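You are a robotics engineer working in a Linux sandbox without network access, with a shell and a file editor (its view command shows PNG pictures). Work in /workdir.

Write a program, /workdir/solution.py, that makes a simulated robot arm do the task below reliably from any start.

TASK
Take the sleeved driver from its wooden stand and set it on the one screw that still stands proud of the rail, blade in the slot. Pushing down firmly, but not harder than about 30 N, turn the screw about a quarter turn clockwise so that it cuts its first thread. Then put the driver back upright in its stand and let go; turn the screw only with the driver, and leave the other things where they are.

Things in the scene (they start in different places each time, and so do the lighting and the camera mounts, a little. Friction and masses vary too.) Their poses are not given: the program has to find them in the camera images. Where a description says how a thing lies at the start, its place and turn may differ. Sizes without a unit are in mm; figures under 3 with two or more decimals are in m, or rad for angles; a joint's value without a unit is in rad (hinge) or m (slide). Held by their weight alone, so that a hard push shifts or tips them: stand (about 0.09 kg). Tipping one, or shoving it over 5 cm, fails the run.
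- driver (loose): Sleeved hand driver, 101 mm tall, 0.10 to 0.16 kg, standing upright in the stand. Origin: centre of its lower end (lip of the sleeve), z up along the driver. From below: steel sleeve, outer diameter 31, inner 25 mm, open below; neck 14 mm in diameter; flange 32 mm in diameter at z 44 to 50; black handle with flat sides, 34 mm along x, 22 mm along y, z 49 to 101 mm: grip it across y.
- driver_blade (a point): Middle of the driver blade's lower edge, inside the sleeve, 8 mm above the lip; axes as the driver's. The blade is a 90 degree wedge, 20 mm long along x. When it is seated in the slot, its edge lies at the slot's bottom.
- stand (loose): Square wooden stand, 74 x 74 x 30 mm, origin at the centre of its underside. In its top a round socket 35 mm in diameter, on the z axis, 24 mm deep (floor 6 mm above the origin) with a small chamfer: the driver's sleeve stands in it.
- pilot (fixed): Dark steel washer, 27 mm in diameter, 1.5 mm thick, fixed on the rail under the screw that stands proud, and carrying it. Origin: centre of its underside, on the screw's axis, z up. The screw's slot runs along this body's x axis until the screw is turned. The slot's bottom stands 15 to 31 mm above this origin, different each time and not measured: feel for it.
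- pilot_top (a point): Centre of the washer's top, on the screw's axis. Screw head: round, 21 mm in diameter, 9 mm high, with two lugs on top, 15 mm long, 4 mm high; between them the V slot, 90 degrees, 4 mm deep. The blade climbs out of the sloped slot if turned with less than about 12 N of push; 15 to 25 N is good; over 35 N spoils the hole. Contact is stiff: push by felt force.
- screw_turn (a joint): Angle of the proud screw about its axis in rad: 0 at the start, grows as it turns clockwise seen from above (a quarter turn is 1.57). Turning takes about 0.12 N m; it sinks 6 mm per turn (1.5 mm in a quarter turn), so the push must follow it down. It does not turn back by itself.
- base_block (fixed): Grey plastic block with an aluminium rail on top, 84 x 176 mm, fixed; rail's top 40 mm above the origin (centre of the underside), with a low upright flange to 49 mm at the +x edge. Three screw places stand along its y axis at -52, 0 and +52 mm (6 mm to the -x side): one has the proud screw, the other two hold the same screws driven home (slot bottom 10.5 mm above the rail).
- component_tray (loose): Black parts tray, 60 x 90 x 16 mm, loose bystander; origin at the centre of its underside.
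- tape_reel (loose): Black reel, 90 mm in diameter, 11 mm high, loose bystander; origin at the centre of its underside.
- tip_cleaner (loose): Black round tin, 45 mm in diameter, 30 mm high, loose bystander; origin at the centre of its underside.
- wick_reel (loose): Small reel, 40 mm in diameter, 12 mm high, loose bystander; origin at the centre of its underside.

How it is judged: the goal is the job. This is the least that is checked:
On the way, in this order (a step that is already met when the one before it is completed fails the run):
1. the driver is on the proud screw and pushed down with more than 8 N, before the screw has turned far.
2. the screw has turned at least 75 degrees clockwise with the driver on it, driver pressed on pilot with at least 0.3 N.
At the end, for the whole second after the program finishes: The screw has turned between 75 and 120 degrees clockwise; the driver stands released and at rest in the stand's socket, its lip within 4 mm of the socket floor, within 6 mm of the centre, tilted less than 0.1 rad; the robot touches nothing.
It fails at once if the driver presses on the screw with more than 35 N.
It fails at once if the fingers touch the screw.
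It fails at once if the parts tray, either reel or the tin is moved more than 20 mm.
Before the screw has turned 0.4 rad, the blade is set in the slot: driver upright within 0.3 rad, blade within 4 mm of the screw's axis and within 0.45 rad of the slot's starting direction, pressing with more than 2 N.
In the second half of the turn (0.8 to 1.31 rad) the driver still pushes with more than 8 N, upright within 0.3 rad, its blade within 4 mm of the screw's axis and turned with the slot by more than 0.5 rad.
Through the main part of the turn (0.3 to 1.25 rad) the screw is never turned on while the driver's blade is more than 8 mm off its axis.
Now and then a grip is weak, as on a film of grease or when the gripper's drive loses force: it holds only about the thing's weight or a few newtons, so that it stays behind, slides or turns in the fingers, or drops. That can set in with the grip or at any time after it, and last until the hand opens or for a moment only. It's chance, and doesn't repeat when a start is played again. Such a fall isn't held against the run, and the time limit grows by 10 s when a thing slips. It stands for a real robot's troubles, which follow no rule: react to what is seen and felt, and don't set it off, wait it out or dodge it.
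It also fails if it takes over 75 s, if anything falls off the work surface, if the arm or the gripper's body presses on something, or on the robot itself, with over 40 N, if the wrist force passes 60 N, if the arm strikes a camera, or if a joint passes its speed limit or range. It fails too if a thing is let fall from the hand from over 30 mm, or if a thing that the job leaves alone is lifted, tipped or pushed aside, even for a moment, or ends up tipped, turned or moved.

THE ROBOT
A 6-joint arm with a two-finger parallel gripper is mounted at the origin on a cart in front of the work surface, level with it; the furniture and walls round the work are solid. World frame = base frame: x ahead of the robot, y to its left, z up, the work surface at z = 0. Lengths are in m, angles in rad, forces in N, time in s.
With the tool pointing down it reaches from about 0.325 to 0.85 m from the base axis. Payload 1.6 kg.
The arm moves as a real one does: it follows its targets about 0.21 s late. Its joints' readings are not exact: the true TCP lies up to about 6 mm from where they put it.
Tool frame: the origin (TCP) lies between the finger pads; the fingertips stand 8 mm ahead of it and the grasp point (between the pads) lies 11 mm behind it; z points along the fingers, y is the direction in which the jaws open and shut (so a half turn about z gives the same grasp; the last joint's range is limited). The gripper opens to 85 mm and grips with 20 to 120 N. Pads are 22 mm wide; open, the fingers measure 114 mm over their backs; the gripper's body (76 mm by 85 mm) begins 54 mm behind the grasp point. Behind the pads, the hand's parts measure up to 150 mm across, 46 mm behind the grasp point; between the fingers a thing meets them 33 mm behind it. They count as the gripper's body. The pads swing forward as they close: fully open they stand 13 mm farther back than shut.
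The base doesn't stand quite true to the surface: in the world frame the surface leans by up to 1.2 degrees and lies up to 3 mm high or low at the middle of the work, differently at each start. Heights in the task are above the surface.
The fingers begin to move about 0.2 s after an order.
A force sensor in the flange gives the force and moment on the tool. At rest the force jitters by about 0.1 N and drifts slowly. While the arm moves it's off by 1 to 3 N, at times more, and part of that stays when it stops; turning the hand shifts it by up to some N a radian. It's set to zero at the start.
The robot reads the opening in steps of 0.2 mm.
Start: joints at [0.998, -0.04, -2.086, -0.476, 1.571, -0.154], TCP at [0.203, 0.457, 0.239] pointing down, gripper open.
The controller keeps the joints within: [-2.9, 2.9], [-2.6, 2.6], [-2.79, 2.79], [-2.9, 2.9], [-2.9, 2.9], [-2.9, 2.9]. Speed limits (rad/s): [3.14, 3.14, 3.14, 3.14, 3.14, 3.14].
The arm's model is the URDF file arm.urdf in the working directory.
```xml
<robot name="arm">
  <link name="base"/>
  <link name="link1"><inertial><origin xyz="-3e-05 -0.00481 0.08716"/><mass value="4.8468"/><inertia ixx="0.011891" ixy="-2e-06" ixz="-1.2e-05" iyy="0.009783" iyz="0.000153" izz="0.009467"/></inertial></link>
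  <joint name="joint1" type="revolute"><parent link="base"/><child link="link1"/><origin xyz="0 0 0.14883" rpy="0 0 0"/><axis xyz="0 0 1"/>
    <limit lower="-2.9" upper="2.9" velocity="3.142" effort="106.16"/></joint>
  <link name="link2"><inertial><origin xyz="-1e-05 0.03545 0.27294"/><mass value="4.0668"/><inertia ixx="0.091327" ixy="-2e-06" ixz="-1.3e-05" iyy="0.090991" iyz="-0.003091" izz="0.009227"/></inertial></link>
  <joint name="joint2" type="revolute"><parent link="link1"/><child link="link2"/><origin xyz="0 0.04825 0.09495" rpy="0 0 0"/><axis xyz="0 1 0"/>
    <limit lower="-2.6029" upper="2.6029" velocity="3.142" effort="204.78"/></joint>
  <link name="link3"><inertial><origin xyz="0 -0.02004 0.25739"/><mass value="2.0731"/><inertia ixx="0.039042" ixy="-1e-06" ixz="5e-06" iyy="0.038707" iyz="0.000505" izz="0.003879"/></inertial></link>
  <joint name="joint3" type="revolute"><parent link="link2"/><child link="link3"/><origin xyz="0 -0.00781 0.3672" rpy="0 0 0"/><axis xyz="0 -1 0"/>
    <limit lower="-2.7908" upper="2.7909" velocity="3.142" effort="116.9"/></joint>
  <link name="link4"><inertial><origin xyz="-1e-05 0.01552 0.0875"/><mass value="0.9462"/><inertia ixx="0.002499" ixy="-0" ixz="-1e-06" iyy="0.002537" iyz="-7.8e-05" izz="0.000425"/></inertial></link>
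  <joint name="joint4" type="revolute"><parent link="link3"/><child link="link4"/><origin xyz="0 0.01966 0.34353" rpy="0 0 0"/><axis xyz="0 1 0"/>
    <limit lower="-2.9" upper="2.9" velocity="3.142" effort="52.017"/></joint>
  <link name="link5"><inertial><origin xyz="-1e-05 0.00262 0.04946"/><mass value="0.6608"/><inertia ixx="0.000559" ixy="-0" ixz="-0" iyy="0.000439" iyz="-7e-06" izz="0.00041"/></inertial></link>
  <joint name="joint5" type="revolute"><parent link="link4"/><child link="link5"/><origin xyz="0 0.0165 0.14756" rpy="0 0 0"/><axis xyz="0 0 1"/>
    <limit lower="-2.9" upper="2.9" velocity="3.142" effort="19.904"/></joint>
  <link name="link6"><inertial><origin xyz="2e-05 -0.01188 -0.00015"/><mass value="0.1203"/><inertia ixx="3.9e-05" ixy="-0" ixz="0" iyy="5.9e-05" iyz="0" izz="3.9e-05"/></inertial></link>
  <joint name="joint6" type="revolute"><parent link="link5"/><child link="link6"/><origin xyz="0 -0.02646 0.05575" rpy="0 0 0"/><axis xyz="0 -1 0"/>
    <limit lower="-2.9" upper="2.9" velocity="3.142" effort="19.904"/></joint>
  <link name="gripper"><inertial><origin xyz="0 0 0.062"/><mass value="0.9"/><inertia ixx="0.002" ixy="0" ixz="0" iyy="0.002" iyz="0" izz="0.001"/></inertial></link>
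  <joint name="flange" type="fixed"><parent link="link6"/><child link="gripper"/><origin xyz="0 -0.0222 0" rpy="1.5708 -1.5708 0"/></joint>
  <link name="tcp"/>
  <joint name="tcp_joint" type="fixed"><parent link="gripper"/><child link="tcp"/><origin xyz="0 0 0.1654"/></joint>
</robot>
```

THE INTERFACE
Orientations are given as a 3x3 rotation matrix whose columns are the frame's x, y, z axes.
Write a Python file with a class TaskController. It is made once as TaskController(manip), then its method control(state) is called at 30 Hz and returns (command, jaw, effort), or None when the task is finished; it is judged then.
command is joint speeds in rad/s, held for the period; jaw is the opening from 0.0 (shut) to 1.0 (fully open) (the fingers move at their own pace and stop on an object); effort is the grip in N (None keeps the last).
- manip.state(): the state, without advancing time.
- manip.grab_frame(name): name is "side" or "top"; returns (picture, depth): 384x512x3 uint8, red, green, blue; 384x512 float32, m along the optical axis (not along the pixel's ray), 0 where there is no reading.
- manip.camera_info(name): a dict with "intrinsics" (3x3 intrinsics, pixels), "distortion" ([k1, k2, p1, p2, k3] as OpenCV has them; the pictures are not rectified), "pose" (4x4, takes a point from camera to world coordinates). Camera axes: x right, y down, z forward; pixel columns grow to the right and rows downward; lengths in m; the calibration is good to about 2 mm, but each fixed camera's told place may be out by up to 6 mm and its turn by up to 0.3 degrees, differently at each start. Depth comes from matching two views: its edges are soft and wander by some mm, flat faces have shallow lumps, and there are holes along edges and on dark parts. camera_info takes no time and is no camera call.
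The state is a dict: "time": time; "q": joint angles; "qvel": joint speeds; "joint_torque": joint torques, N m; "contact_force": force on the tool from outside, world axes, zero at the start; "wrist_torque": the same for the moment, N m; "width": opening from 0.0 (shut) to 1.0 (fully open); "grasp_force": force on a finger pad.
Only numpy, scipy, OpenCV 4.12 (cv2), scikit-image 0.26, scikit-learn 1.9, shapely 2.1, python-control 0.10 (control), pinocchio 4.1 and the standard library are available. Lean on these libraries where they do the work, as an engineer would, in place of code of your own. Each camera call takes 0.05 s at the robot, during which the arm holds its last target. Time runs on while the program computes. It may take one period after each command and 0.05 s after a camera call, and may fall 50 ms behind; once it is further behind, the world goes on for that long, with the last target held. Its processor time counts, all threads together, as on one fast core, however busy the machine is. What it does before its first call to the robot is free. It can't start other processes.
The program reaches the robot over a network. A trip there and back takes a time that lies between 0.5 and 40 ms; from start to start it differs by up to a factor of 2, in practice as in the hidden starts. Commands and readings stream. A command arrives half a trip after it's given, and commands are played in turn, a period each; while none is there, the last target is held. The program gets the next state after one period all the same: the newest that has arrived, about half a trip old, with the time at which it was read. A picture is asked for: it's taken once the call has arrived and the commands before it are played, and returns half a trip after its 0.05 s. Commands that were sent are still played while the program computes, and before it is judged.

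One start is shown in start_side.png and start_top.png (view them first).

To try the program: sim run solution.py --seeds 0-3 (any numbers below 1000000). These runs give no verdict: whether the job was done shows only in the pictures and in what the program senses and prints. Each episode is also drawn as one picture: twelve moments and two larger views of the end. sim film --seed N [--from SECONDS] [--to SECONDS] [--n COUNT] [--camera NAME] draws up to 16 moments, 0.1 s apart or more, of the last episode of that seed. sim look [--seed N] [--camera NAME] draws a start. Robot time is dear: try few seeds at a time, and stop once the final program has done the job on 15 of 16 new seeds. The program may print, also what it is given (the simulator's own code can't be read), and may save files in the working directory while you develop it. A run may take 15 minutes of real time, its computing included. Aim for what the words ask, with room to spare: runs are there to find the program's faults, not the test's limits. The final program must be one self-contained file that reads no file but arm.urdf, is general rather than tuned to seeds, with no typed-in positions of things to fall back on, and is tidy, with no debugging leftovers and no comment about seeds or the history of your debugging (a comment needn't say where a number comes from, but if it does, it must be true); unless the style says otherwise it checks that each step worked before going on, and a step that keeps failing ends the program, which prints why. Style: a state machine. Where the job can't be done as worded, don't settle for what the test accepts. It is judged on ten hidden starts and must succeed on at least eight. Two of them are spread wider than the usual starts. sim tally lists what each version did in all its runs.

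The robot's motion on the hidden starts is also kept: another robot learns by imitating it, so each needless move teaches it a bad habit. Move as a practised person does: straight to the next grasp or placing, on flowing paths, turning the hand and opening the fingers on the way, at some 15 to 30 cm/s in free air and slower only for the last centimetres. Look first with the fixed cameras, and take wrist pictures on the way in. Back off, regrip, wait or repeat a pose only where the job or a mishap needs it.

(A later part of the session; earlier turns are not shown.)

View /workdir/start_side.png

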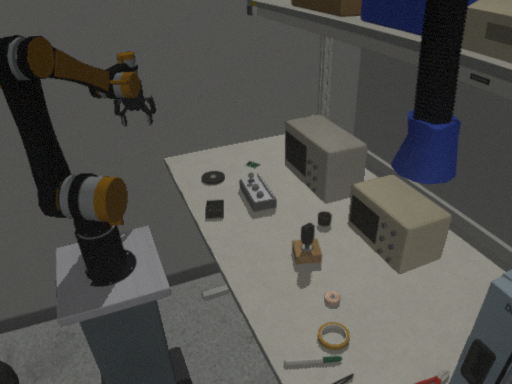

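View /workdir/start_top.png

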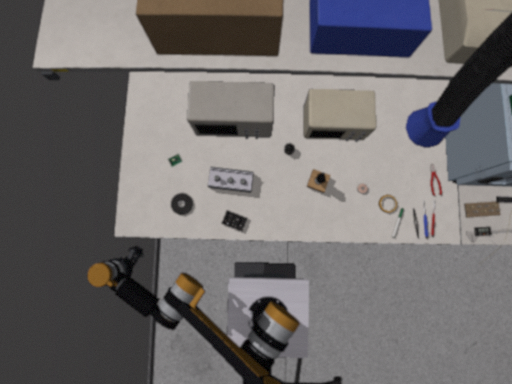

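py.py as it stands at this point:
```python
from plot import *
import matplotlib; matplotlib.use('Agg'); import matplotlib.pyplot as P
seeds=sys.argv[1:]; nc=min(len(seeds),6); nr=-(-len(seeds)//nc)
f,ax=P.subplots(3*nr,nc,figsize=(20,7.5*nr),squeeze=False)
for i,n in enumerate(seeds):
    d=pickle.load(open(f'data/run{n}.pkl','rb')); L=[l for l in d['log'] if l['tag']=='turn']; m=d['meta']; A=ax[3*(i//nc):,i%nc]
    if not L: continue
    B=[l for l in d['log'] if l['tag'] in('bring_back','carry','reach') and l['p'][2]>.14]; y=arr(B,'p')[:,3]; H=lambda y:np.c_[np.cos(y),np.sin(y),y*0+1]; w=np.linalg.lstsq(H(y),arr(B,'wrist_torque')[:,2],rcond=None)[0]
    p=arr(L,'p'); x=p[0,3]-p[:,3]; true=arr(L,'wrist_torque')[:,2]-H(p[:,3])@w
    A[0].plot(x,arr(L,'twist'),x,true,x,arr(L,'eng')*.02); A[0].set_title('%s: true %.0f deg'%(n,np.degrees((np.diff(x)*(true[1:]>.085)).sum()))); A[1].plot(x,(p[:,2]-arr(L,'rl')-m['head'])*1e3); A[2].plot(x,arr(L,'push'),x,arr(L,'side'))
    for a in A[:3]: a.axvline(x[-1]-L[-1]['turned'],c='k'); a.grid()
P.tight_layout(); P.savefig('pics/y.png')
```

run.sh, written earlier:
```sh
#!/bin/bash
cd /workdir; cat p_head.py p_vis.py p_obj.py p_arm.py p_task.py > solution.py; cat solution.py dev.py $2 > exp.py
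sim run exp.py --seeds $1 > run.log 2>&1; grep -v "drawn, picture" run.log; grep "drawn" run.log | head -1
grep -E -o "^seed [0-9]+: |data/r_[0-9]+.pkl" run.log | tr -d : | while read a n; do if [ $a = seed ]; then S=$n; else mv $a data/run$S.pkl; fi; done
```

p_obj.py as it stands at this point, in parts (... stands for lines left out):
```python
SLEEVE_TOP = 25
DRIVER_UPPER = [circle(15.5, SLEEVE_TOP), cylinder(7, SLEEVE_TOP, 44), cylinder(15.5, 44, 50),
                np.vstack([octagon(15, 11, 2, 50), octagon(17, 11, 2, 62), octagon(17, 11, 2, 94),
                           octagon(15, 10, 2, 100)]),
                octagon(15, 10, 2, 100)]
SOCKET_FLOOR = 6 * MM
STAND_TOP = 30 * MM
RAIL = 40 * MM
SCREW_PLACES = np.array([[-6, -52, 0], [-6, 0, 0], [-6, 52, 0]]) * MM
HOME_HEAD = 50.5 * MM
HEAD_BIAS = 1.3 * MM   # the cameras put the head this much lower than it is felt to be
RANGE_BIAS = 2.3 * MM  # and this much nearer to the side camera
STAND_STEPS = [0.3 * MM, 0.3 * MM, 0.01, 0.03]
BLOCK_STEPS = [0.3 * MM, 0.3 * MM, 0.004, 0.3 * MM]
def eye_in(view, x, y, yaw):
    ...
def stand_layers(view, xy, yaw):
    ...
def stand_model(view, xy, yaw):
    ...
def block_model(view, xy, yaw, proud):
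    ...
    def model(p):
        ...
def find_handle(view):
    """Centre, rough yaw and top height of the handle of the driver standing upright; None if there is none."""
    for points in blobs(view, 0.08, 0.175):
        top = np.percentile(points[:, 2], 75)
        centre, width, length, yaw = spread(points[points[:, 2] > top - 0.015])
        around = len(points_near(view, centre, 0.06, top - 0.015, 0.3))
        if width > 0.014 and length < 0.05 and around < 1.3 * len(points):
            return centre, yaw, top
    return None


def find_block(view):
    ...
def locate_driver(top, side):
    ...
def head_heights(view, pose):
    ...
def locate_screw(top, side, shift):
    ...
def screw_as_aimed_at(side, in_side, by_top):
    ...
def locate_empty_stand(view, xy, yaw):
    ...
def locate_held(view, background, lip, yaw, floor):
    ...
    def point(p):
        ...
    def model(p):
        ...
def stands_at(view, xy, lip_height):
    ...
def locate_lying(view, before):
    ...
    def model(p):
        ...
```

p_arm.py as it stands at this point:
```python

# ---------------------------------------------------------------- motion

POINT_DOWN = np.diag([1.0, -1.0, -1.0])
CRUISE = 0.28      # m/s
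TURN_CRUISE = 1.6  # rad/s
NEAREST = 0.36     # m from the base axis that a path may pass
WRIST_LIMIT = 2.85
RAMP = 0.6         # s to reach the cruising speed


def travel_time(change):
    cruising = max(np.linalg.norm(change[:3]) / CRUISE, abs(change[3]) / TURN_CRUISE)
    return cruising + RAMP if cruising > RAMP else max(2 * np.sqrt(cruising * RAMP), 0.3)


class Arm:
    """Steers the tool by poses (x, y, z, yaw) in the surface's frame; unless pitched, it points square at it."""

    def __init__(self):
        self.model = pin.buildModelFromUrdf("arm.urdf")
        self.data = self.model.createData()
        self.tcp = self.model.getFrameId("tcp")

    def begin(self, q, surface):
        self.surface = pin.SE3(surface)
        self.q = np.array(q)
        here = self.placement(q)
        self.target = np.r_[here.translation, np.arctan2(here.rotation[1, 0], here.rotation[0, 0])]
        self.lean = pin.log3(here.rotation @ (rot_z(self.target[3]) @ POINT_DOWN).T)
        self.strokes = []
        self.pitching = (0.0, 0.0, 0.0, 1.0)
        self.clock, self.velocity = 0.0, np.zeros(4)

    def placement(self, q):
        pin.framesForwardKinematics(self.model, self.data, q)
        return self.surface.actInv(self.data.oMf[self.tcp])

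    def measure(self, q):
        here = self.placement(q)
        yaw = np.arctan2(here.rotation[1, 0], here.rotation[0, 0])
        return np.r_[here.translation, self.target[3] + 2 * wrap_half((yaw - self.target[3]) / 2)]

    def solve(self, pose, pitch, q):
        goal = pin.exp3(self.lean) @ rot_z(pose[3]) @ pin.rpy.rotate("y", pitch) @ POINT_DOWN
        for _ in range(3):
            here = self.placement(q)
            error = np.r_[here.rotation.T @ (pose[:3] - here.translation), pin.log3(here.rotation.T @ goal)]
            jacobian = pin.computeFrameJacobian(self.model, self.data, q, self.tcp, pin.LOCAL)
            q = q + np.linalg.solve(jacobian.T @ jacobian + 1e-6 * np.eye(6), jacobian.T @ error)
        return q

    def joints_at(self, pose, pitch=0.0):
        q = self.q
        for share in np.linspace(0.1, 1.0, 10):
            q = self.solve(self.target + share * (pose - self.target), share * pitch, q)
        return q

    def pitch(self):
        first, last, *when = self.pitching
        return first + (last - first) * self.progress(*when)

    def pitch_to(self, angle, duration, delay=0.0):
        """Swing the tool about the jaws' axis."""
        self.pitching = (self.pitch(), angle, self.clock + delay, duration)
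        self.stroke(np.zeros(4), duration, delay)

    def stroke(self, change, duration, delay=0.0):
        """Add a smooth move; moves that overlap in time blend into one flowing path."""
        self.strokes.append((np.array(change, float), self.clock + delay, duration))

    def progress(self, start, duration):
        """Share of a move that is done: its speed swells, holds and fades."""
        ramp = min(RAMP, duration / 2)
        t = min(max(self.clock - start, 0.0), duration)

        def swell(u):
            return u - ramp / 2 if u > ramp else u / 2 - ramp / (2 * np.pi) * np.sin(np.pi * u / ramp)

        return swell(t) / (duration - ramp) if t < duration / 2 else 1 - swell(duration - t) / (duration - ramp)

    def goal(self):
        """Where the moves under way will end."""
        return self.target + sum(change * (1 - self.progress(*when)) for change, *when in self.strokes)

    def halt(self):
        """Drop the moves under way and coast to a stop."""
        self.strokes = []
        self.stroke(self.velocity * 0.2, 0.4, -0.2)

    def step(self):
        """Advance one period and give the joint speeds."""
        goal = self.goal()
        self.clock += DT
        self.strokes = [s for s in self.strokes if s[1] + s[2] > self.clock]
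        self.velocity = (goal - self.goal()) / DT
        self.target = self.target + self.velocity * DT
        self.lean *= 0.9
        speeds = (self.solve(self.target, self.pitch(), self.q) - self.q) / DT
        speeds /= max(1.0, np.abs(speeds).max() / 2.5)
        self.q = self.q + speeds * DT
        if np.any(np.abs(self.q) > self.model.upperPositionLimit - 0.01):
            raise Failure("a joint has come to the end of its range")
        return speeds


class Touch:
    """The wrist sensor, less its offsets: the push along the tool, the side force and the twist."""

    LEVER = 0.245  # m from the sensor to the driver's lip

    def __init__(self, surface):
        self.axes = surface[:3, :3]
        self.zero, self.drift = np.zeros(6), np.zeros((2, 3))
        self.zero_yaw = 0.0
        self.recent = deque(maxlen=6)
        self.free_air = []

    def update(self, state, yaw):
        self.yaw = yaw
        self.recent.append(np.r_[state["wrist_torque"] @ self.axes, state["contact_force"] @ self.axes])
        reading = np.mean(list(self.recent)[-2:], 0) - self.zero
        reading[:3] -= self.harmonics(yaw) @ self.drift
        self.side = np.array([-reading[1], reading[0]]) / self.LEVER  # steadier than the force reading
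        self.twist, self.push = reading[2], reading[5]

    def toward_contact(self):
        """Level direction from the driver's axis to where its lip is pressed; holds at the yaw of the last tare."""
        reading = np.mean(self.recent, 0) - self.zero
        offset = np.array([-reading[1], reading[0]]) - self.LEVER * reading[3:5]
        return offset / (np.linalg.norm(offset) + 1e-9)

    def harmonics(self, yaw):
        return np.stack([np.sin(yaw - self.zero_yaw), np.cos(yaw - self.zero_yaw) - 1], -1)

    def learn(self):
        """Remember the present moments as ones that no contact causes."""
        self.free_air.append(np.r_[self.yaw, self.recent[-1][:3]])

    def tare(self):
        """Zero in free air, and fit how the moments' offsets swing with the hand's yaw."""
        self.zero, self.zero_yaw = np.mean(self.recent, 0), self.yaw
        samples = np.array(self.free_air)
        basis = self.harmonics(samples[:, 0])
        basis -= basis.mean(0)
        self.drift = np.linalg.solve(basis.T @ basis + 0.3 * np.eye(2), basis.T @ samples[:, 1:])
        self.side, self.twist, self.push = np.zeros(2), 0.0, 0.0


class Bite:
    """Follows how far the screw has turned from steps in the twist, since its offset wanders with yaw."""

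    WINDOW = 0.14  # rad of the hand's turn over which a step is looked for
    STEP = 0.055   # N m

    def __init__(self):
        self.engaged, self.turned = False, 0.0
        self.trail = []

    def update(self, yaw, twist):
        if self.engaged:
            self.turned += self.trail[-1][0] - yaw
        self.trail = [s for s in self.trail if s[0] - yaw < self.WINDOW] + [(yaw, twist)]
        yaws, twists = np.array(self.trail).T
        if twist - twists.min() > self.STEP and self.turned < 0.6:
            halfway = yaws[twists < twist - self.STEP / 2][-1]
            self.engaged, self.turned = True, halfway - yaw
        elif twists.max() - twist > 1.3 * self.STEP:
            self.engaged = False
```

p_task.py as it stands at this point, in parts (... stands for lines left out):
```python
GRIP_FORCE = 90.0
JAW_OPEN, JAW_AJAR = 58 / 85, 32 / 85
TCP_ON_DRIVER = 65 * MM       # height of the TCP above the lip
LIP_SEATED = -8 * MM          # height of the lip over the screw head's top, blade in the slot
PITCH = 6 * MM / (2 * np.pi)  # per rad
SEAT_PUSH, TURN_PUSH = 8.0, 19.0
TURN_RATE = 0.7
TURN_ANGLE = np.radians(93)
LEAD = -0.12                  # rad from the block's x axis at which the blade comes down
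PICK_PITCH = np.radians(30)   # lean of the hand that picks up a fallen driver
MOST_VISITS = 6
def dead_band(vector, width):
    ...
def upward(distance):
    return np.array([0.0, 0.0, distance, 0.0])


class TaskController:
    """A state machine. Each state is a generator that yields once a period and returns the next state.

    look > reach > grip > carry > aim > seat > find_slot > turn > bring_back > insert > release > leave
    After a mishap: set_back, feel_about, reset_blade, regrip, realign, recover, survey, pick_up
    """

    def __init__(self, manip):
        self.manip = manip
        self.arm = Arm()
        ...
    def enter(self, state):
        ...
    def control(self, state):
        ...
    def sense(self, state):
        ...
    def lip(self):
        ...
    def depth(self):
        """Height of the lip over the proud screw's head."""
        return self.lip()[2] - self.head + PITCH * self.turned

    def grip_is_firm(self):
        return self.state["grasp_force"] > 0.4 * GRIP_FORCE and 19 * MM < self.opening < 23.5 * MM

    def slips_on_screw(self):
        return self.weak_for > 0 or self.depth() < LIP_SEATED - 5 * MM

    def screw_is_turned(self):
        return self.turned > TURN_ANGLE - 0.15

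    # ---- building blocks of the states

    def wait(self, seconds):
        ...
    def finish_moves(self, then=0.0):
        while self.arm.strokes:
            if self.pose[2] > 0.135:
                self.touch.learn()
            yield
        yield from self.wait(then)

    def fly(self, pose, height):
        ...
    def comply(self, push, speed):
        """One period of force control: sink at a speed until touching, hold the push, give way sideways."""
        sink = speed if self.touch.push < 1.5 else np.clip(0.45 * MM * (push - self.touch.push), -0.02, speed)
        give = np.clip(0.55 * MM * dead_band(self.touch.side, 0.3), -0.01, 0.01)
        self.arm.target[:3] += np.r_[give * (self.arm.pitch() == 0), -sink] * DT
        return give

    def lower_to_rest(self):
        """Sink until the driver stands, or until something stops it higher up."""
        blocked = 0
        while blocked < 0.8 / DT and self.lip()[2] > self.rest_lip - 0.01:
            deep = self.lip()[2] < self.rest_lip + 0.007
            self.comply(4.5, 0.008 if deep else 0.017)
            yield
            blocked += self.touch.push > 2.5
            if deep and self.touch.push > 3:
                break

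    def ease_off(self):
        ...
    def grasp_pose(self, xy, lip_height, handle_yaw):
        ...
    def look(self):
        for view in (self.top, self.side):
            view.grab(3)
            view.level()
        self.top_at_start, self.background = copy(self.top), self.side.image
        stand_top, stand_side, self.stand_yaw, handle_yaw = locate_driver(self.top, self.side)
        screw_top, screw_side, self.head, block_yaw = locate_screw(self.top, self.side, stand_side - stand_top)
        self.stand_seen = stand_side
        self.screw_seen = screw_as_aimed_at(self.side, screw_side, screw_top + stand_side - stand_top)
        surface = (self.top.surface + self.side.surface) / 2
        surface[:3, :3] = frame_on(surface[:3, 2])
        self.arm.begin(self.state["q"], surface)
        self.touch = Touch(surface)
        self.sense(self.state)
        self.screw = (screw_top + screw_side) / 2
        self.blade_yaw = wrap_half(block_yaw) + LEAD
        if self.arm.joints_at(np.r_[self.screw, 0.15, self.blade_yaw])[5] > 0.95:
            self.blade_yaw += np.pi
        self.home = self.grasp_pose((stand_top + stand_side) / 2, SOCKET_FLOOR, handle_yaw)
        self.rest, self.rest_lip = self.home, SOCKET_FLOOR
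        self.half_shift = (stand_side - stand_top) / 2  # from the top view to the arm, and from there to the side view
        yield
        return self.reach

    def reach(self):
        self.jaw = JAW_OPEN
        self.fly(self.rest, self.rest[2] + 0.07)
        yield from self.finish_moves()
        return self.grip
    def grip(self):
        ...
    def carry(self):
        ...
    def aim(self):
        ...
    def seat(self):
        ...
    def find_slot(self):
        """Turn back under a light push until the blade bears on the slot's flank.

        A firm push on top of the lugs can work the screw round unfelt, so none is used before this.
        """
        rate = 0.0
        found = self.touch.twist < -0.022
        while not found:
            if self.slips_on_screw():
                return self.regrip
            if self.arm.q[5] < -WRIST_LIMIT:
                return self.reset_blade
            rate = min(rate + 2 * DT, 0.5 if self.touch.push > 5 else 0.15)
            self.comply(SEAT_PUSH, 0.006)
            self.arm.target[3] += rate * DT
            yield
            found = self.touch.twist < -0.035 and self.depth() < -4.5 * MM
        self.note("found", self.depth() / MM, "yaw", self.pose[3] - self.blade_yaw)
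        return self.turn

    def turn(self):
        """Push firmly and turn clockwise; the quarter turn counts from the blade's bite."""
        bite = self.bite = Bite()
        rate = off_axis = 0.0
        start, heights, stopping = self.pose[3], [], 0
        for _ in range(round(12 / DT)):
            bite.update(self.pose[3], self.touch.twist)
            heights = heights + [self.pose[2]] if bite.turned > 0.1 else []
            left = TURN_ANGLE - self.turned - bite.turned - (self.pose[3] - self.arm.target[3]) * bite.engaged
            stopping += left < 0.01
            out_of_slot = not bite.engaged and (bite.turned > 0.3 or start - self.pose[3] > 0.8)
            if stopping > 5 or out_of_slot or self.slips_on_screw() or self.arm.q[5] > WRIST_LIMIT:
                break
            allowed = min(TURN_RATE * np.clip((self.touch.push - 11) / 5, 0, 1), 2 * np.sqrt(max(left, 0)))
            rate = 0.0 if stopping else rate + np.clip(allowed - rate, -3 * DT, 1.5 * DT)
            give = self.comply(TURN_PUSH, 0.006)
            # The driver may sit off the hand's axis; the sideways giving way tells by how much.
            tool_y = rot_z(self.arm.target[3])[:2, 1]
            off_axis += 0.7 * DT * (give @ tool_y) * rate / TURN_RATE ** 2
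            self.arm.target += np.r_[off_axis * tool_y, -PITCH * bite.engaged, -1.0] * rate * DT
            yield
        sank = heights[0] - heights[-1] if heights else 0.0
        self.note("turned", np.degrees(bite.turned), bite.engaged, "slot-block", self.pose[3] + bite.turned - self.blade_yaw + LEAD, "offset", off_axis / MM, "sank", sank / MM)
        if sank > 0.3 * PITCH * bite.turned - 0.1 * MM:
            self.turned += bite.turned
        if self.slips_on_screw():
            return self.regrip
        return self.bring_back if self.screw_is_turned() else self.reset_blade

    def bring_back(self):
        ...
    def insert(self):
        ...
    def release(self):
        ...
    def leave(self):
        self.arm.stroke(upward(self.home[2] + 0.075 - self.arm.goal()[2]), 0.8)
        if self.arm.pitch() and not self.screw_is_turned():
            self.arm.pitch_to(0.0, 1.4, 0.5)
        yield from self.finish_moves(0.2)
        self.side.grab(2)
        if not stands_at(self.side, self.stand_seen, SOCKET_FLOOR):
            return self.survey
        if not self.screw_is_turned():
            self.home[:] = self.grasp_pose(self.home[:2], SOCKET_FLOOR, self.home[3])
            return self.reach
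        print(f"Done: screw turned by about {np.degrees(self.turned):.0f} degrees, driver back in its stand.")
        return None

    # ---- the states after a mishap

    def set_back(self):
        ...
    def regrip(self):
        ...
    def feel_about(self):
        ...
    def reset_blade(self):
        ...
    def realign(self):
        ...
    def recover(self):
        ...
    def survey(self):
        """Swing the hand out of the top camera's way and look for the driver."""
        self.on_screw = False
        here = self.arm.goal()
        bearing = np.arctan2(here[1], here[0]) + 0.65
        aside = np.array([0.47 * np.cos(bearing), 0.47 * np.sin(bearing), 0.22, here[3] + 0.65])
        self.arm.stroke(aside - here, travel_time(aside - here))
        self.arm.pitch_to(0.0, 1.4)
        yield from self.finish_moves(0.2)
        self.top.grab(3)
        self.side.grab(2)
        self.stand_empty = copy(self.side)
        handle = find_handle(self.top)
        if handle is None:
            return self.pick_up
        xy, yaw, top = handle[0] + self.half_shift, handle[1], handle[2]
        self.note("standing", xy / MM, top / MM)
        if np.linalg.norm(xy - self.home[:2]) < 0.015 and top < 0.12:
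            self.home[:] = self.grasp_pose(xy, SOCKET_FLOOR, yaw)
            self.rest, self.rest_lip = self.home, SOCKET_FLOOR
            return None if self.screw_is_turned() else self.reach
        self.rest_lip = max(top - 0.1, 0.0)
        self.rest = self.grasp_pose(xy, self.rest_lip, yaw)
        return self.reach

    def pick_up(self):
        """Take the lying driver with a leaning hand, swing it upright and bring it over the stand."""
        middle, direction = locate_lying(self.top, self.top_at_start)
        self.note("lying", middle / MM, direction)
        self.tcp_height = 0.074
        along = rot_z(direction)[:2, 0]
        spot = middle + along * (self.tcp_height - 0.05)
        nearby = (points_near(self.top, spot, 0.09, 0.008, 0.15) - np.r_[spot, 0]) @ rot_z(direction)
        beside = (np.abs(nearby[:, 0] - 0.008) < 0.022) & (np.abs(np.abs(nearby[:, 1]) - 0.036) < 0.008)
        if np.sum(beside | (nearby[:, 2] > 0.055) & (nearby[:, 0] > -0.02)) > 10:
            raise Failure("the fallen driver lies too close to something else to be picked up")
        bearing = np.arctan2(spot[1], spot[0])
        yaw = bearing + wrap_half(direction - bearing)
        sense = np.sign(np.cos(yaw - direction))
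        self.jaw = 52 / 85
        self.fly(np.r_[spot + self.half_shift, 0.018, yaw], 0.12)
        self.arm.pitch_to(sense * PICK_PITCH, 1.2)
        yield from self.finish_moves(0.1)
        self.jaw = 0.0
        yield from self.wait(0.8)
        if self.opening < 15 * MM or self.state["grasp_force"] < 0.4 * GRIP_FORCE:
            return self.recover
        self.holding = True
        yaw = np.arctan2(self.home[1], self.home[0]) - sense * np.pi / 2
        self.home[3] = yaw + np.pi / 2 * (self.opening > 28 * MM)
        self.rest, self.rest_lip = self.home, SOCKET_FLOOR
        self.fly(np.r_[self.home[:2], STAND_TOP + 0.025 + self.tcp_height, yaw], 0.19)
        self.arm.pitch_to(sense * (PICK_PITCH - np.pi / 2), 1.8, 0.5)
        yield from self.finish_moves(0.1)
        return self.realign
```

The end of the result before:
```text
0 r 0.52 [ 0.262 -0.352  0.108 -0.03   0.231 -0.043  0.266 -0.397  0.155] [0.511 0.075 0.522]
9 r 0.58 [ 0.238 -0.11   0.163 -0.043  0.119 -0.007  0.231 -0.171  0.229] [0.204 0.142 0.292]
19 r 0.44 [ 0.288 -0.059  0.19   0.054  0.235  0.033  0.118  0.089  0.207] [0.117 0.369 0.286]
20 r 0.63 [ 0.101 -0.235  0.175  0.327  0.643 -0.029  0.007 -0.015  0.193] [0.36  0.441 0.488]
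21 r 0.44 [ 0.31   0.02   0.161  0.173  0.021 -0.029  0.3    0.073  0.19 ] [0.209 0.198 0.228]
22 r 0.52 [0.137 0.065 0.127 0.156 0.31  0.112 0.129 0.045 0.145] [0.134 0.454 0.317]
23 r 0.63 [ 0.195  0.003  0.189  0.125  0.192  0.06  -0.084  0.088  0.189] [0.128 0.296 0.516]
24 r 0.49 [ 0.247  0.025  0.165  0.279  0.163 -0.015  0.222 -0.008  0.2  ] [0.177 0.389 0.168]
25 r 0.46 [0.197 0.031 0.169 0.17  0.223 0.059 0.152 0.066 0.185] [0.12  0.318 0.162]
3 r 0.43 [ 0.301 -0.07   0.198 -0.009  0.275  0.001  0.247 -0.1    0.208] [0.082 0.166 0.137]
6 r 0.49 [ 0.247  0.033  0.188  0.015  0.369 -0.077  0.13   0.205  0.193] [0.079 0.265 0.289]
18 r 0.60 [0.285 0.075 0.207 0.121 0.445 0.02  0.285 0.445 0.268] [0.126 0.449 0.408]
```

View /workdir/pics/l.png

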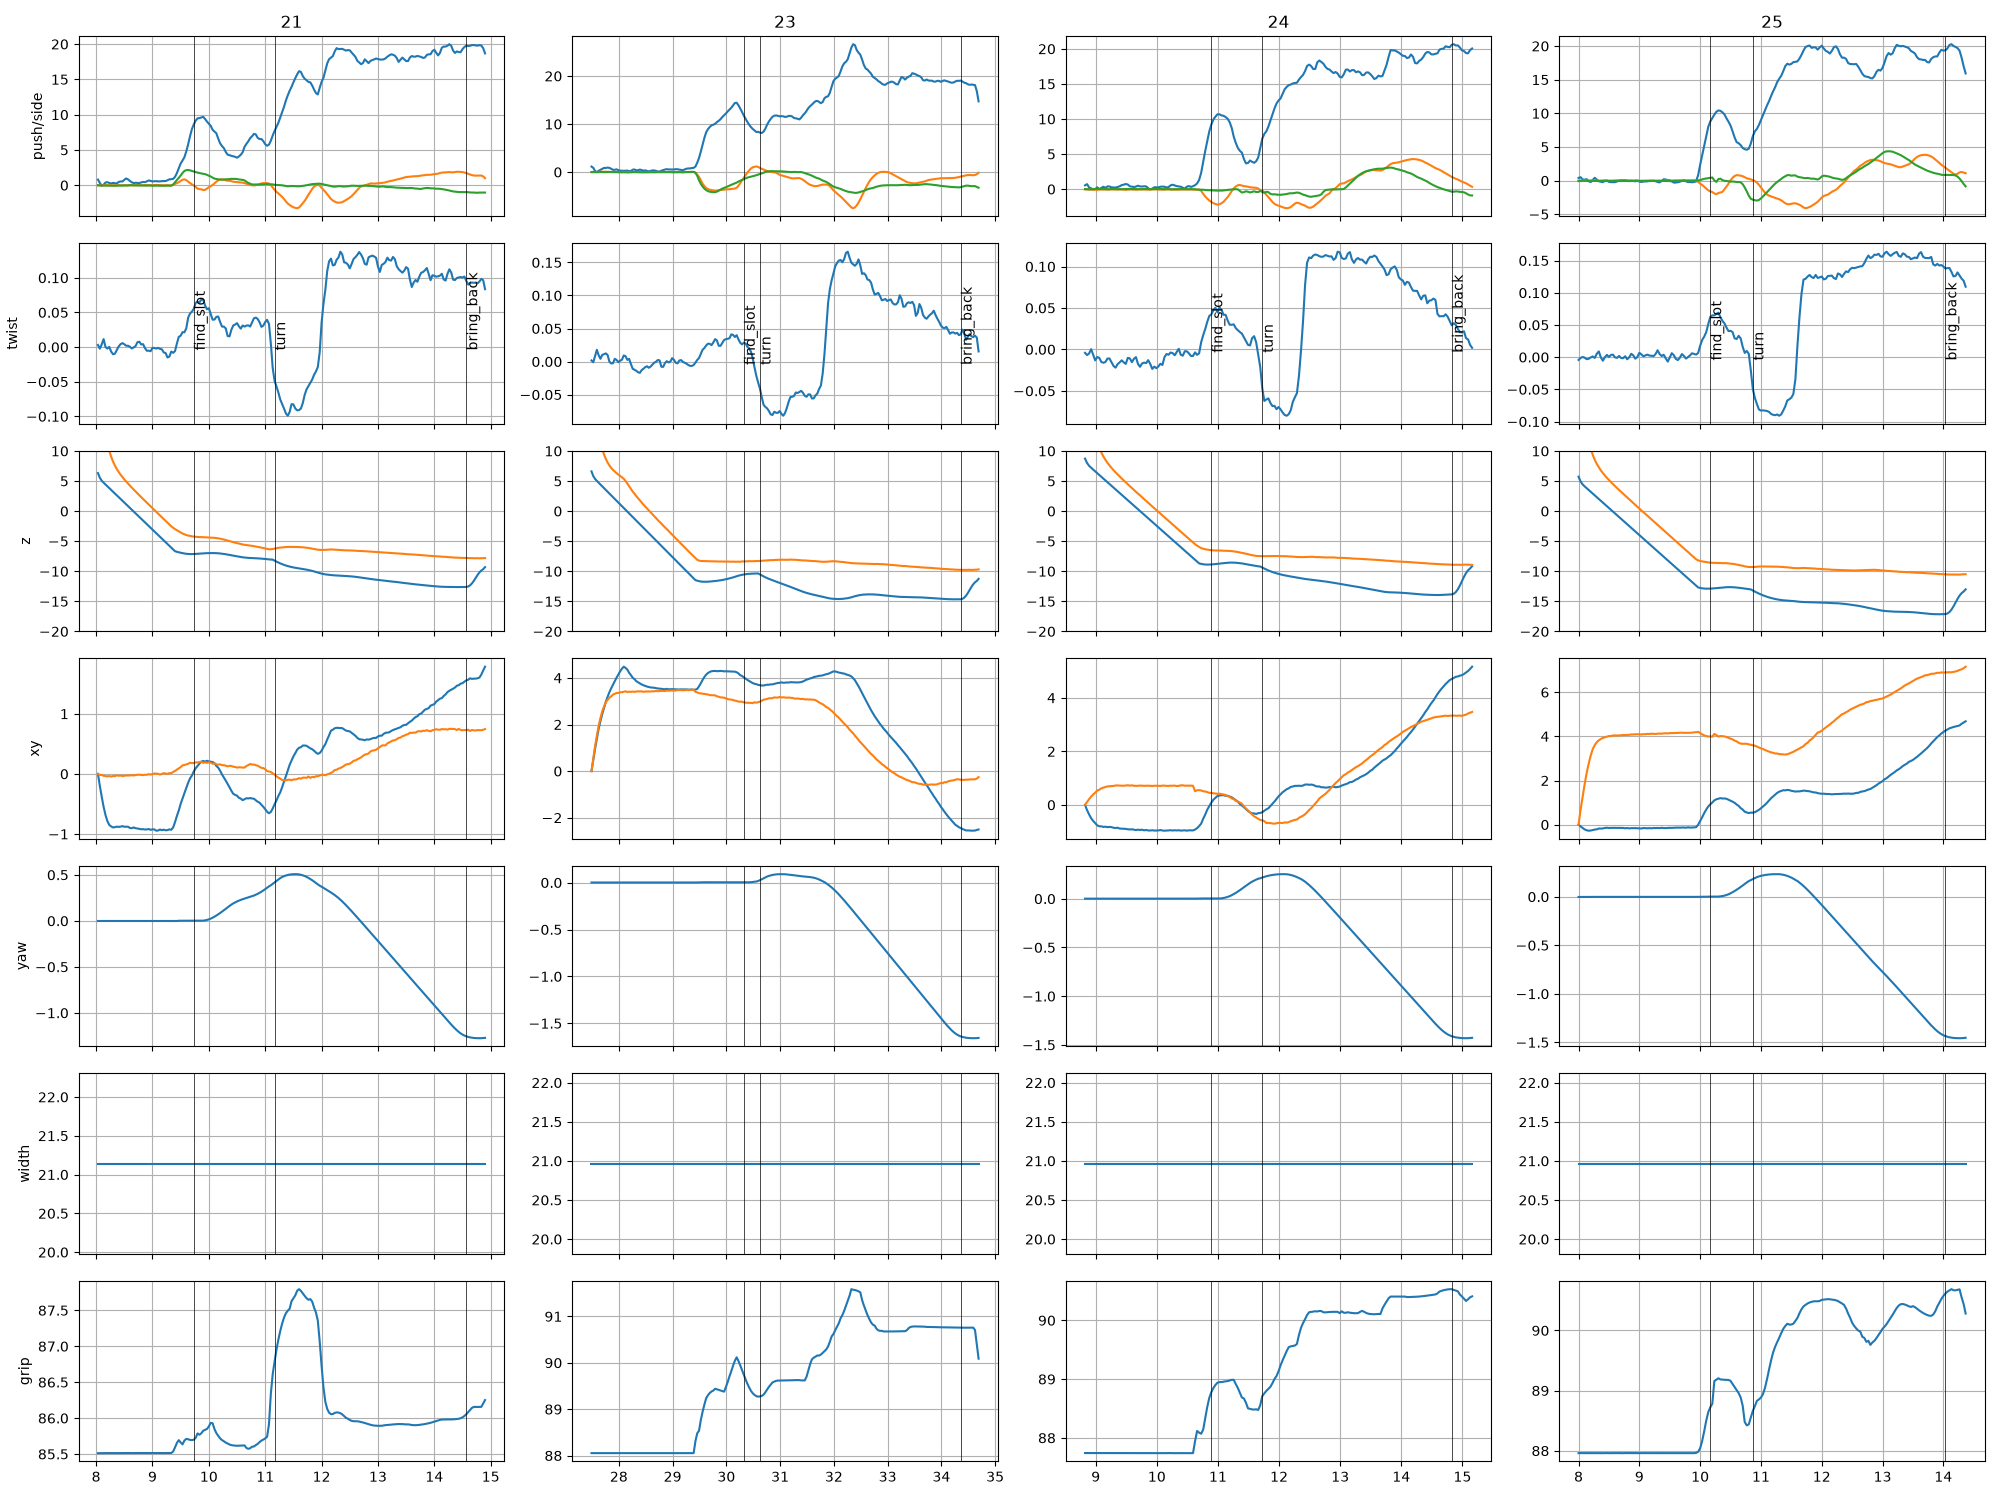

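```bash
cd /workdir; python3 - <<'E'
def sub(s,a,b):
    assert a in s, a
    return s.replace(a,b)
def cut(s,a,b,new):
    i=s.index(a); j=s.index(b,i) if b else len(s); return s[:i]+new+s[j:]
s=open('p_obj.py').read()
s=sub(s,"points_near(view, centre, 0.06, top","points_near(view, centre, 0.04, top")
open('p_obj.py','w').write(s)
s=open('p_arm.py').read()
s=sub(s,"self.turned < 0.6:","self.turned < 0.35:")
open('p_arm.py','w').write(s)
s=open('p_task.py').read()
s=cut(s,"        sink = speed if self.touch.push","    def lower_to_rest",'''        lack = push - self.touch.push
        side = dead_band(self.touch.side, 0.3) * (self.arm.pitch() == 0)
        give = np.clip(0.55 * MM * side, -0.01, 0.01)
        velocity = np.r_[give, -speed]
        if self.touch.push > 1.5:
            # A push also bends the arm outward, and an outward force bends it upward.
            outward = self.pose[:2] / np.linalg.norm(self.pose[:2])
            velocity[:2] -= 0.25 * MM * lack * outward
            velocity[2] = np.clip((0.25 * side @ outward - 0.45 * lack) * MM, -speed, 0.02)
        self.arm.target[:3] += velocity * DT
        return give

''')
s=sub(s,"if self.pose[2] > 0.135:","if self.pose[2] > 0.135 and not self.arm.pitch():")
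s=cut(s,"    def slips_on_screw(","    def screw_is_turned",'''    def slips_on_screw(self, turning=0.0):
        """The pads have lost their force, or the hand has sunk further than the driver can."""
        return self.weak_for > 0 or self.depth() + PITCH * turning < LIP_SEATED - 5 * MM

''')
s=sub(s,"            if stopping > 5 or out_of_slot or self.slips_on_screw() or self.arm.q[5] > WRIST_LIMIT:\n","""            slipping = self.slips_on_screw(bite.turned) or bite.turned > 0.2 and self.touch.push < 8
            if stopping > 5 or out_of_slot or slipping or self.arm.q[5] > WRIST_LIMIT:
""")
s=sub(s,"""        if self.slips_on_screw():
            return self.regrip
        return self.bring_back if""","""        if slipping:
            return self.regrip
        return self.bring_back if""")
s=sub(s,'''            return self.reach
        print(f"Done: screw turned by about {np.degrees(self.turned):.0f} degrees, driver back in its stand.")
        return None
''','''            return self.reach
        return self.finish

    def finish(self):
        print(f"Done: screw turned by about {np.degrees(self.turned):.0f} degrees, driver back in its stand.")
        yield
''').replace("return None if self.screw_is_turned() else self.reach","return self.finish if self.screw_is_turned() else self.reach").replace("release > leave\n","release > leave > finish\n")
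s=cut(s,"        self.tcp_height = 0.074","        bearing = np.arctan2(spot",'''        for self.tcp_height in (0.074, 0.066):
            spot = middle + rot_z(direction)[:2, 0] * (self.tcp_height - 0.05)
            if room_for_hand(self.top, spot, direction):
                break
        else:
            raise Failure("the fallen driver lies too close to something else to be picked up")
''')
open('p_task.py','w').write(s)
s=open('p_obj.py').read()
s+='''
def room_for_hand(view, spot, direction):
    """Whether nothing stands in the way of open fingers that lean in this direction over the spot."""
    along, across, height = ((points_near(view, spot, 0.09, 0.008, 0.15) - np.r_[spot, 0]) @ rot_z(direction)).T
    at_fingers = (np.abs(along - 0.005) < 0.018) & (np.abs(np.abs(across) - 0.036) < 0.008)
    return np.sum(at_fingers | (height > 0.055) & (along > -0.02)) <= 10

'''
open('p_obj.py','w').write(s)
E
./run.sh 22,26-36 | grep -v -E "printed|peaks|held: width 2[01]...\.2[01]..\ force 8|Done" | cut -c1-260; grep peaks run.log | grep -o "'wrist_N.*" | tr '\n' ' '; python3 py.py 22 26 27 28 29 30 31 32 33 34 35 36
```

View /workdir/pics/y.png

```text
seed 22: ran (23.86 s, 0.18 s of it while the program computed)
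      8.0 held [ 1.53 -6.1   0.07]
      10.4 seat depth -5.83 twist 5.1
      11.8 found -7.67 yaw 0.43
      15.2 turned 90.7 1.0 slot-block 0.29 offset 4.2 sank 1.02
      21.0 inserted 6.05
    data/r_991391.pkl look@0.0 reach@0.5 grip@4.7 carry@5.2 aim@8.0 seat@8.6 find_slot@10.4 turn@11.8 bring_back@15.2 insert@18.6 release@21.0 leave@21.4 finish@22.4
      turn: push max 21.3, side max 7.6, twist med 0.152
seed 26: ran (28.05 s, 0.24 s of it while the program computed)
      13.5 held [-0.09 -0.79  0.23]
      16.1 seat depth -7.18 twist -7.27
      16.1 found -7.18 yaw -0.0
      19.4 turned 90.77 1.0 slot-block -0.25 offset 4.42 sank 1.02
      25.2 inserted 5.98
    data/r_9720098.pkl look@0.0 reach@0.6 grip@4.8 carry@5.3 set_back@5.7 release@9.1 regrip@9.5 grip@10.3 carry@10.8 aim@13.5 seat@14.1 turn@16.1 bring_back@19.4 insert@22.8 release@25.2 leave@25.6 finish@26.6
      turn: push max 18.5, side max 7.1, twist med 0.093
      held: width 21.0..21.3 force 48..91
seed 27: ran (22.69 s, 0.22 s of it while the program computed)
      7.8 held [ 0.31 -3.57 -0.47]
      10.3 seat depth -6.15 twist 4.42
      10.7 found -6.19 yaw 0.05
      13.8 turned 90.67 1.0 slot-block -0.13 offset 0.2 sank 1.38
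      19.9 inserted 6.0
    data/r_9630073.pkl look@0.0 reach@0.6 grip@4.7 carry@5.2 aim@7.8 seat@8.4 find_slot@10.3 turn@10.7 bring_back@13.8 insert@17.4 release@19.9 leave@20.2 finish@21.2
      turn: push max 19.8, side max 1.8, twist med 0.121
seed 28: ran (23.37 s, 0.39 s of it while the program computed)
      7.7 held [-0.4  -1.88  0.53]
      11.2 seat depth -9.07 twist -4.54
      11.2 found -9.07 yaw 0.0
      14.7 turned 90.8 1.0 slot-block -0.18 offset 3.01 sank 1.0
      20.5 inserted 5.99
    data/r_9344467.pkl look@0.0 reach@0.7 grip@4.3 carry@4.8 aim@7.7 seat@8.2 turn@11.2 bring_back@14.7 insert@18.1 release@20.5 leave@20.9 finish@21.9
      turn: push max 19.8, side max 5.6, twist med 0.163
seed 29: ran (40.27 s, 0.29 s of it while the program computed)
      7.7 held [-1.16 -4.86  0.73]
      9.5 seat depth -1.15 twist 0.32
      9.5 feel [-0.04 -1.  ]
      9.8 seat depth -2.3 twist 0.82
      12.3 found -8.99 yaw 0.57
      13.7 turned 27.13 0.0 slot-block 0.52 offset 0.01 sank 1.19
      15.5 held [-0.17 -0.59  2.21]
      18.1 seat depth -8.35 twist -1.62
      20.9 found -9.02 yaw 1.75
      23.0 turned 6.69 0.0 slot-block 0.93 offset 1.48 sank 0.06
      24.8 held [-1.31  1.8   2.25]
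      28.2 seat depth -11.71 twist 2.14
      29.0 found -12.19 yaw 1.45
      31.5 turned 57.12 1.0 slot-block 1.26 offset 2.5 sank 0.69
      37.4 inserted 2.54
    data/r_425108.pkl look@0.0 reach@0.6 grip@4.6 carry@5.1 aim@7.7 seat@8.3 feel_about@9.5 seat@9.7 find_slot@9.8 turn@12.3 reset_blade@13.7 aim@15.5 seat@16.0 find_slot@18.1 turn@20.9 reset_blade@23.0 aim@24.8 seat@25.4 find_slot@28.2 turn@29.0 bring_back@31
      turn: push max 27.2, side max 7.6, twist med -0.001
      held: width 21.0..21.3 force 50..93
seed 30: ran (23.99 s, 0.38 s of it while the program computed)
      7.2 held [-0.08 -1.43 -0.34]
      10.3 seat depth -5.52 twist 6.35
      11.6 found -7.19 yaw 0.37
      15.4 turned 90.89 1.0 slot-block 0.19 offset 3.35 sank 1.04
      21.2 inserted 5.97
    data/r_9194226.pkl look@0.0 reach@0.7 grip@4.0 carry@4.5 aim@7.2 seat@7.8 find_slot@10.3 turn@11.6 bring_back@15.4 insert@18.7 release@21.2 leave@21.6 finish@22.6
      turn: push max 19.2, side max 6.8, twist med 0.124
seed 31: ran (21.74 s, 0.2 s of it while the program computed)
      7.0 held [ 0.47 -3.29 -0.07]
      9.5 seat depth -6.69 twist -6.44
      9.5 found -6.69 yaw 0.0
      13.0 turned 90.97 1.0 slot-block -0.35 offset 3.52 sank 1.23
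      18.9 inserted 6.01
    data/r_8933548.pkl look@0.0 reach@0.5 grip@4.3 carry@4.8 aim@7.0 seat@7.5 turn@9.5 bring_back@13.0 insert@16.5 release@18.9 leave@19.3 finish@20.3
      turn: push max 19.7, side max 4.5, twist med 0.092
seed 32: ran (22.97 s, 0.42 s of it while the program computed)
      7.4 held [-5.19  5.37  0.59]
      10.1 seat depth -8.39 twist 7.44
      10.9 found -9.21 yaw 0.21
      14.1 turned 90.97 1.0 slot-block 0.02 offset -4.83 sank 1.43
      20.1 inserted 5.99
    data/r_9913344.pkl look@0.0 reach@0.8 grip@4.2 carry@4.7 aim@7.4 seat@7.9 find_slot@10.1 turn@10.9 bring_back@14.1 insert@17.7 release@20.1 leave@20.5 finish@21.5
      turn: push max 29.5, side max 10.0, twist med 0.106
seed 33: ran (44.02 s, 0.31 s of it while the program computed)
      8.0 held [-0.29 -8.08 -1.78]
      10.0 seat depth 0.2 twist -0.2
      10.0 feel [ 1.   -0.08]
      11.1 seat depth -1.12 twist 4.39
      11.1 feel [ 0.18 -0.98]
      14.2 seat depth -2.68 twist 0.57
      26.5 held [ -1.28 -10.14  -1.56]
      28.0 seat depth 4.57 twist -0.85
      28.0 feel [ 0.07 -1.  ]
      29.6 seat depth -0.91 twist -4.53
      29.6 found -0.91 yaw -0.27
      34.2 turned 90.59 1.0 slot-block -0.91 offset 4.02 sank 1.19
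      38.4 realign [-1.79 -2.68 -0.78] stand moved [-1.06  1.01]
      41.1 inserted 9.04
    data/r_737843.pkl look@0.0 reach@0.6 grip@4.9 carry@5.4 aim@8.0 seat@8.6 feel_about@10.0 seat@10.2 feel_about@11.1 seat@11.8 find_slot@14.2 reset_blade@22.8 aim@26.5 seat@27.1 feel_about@28.0 seat@28.6 turn@29.6 bring_back@34.2 realign@38.1 insert@39.2 rel
      turn: push max 19.5, side max 5.5, twist med 0.128
      held: width 21.0..21.7 force 13..93
seed 34: ran (23.33 s, 0.16 s of it while the program computed)
      7.3 held [ 4.82 -6.85 -0.05]
      9.6 seat depth -3.99 twist 0.33
      11.3 found -6.73 yaw 0.55
      14.7 turned 91.22 1.0 slot-block 0.4 offset 3.77 sank 0.8
      20.5 inserted 5.98
    data/r_9978597.pkl look@0.0 reach@0.5 grip@3.9 carry@4.4 aim@7.3 seat@7.8 find_slot@9.6 turn@11.3 bring_back@14.7 insert@18.1 release@20.5 leave@20.9 finish@21.9
      turn: push max 18.7, side max 8.1, twist med 0.130
seed 35: ran (32.57 s, 0.33 s of it while the program computed)
      8.5 held [0.22 1.39 0.57]
      11.0 seat depth -6.92 twist 0.54
      11.8 found -7.14 yaw 0.21
      14.1 turned 0.0 0.0 slot-block -0.73 offset 0.95 sank 0.0
      15.9 held [-0.03 -0.64  0.75]
      18.7 seat depth -9.46 twist -0.01
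      20.3 found -12.19 yaw 0.17
      23.7 turned 90.92 1.0 slot-block -0.01 offset 3.55 sank 1.25
      29.7 inserted 5.98
    data/r_9631302.pkl look@0.0 reach@0.7 grip@5.0 carry@5.5 aim@8.5 seat@9.1 find_slot@11.0 turn@11.8 reset_blade@14.1 aim@15.9 seat@16.4 find_slot@18.7 turn@20.3 bring_back@23.7 insert@27.3 release@29.7 leave@30.1 finish@31.1
      turn: push max 20.3, side max 5.4, twist med 0.026
seed 36: ran (21.55 s, 0.21 s of it while the program computed)
      7.1 held [ 2.75 -6.1  -0.34]
      9.7 seat depth -6.33 twist -6.41
      9.7 found -6.33 yaw -0.0
      13.0 turned 90.69 1.0 slot-block -0.26 offset 5.62 sank 0.7
      18.7 inserted 5.97
    data/r_1123941.pkl look@0.0 reach@0.5 grip@4.0 carry@4.6 aim@7.1 seat@7.7 turn@9.7 bring_back@13.0 insert@16.3 release@18.7 leave@19.1 finish@20.1
      turn: push max 18.3, side max 8.8, twist med 0.150
12 run
seed 22 drawn, picture: /workdir/pics/film_108_22.png
'wrist_N': 20.05, 'joint_speed': 0.44} 'wrist_N': 17.85, 'joint_speed': 0.62} 'wrist_N': 18.12, 'joint_speed': 0.63} 'wrist_N': 18.1, 'joint_speed': 0.66} 'wrist_N': 25.49, 'joint_speed': 0.39} 'wrist_N': 17.64, 'joint_speed': 0.5} 'wrist_N': 18.89, 'joint_speed': 0.59} 'wrist_N': 28.92, 'joint_speed': 0.64} 'wrist_N': 17.56, 'joint_speed': 0.59} 'wrist_N': 17.35, 'joint_speed': 0.47} 'wrist_N': 18.23, 'joint_speed': 0.32} 'wrist_N': 17.54, 'joint_speed': 0.67} 
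grep: warning: stray \ before white space
```

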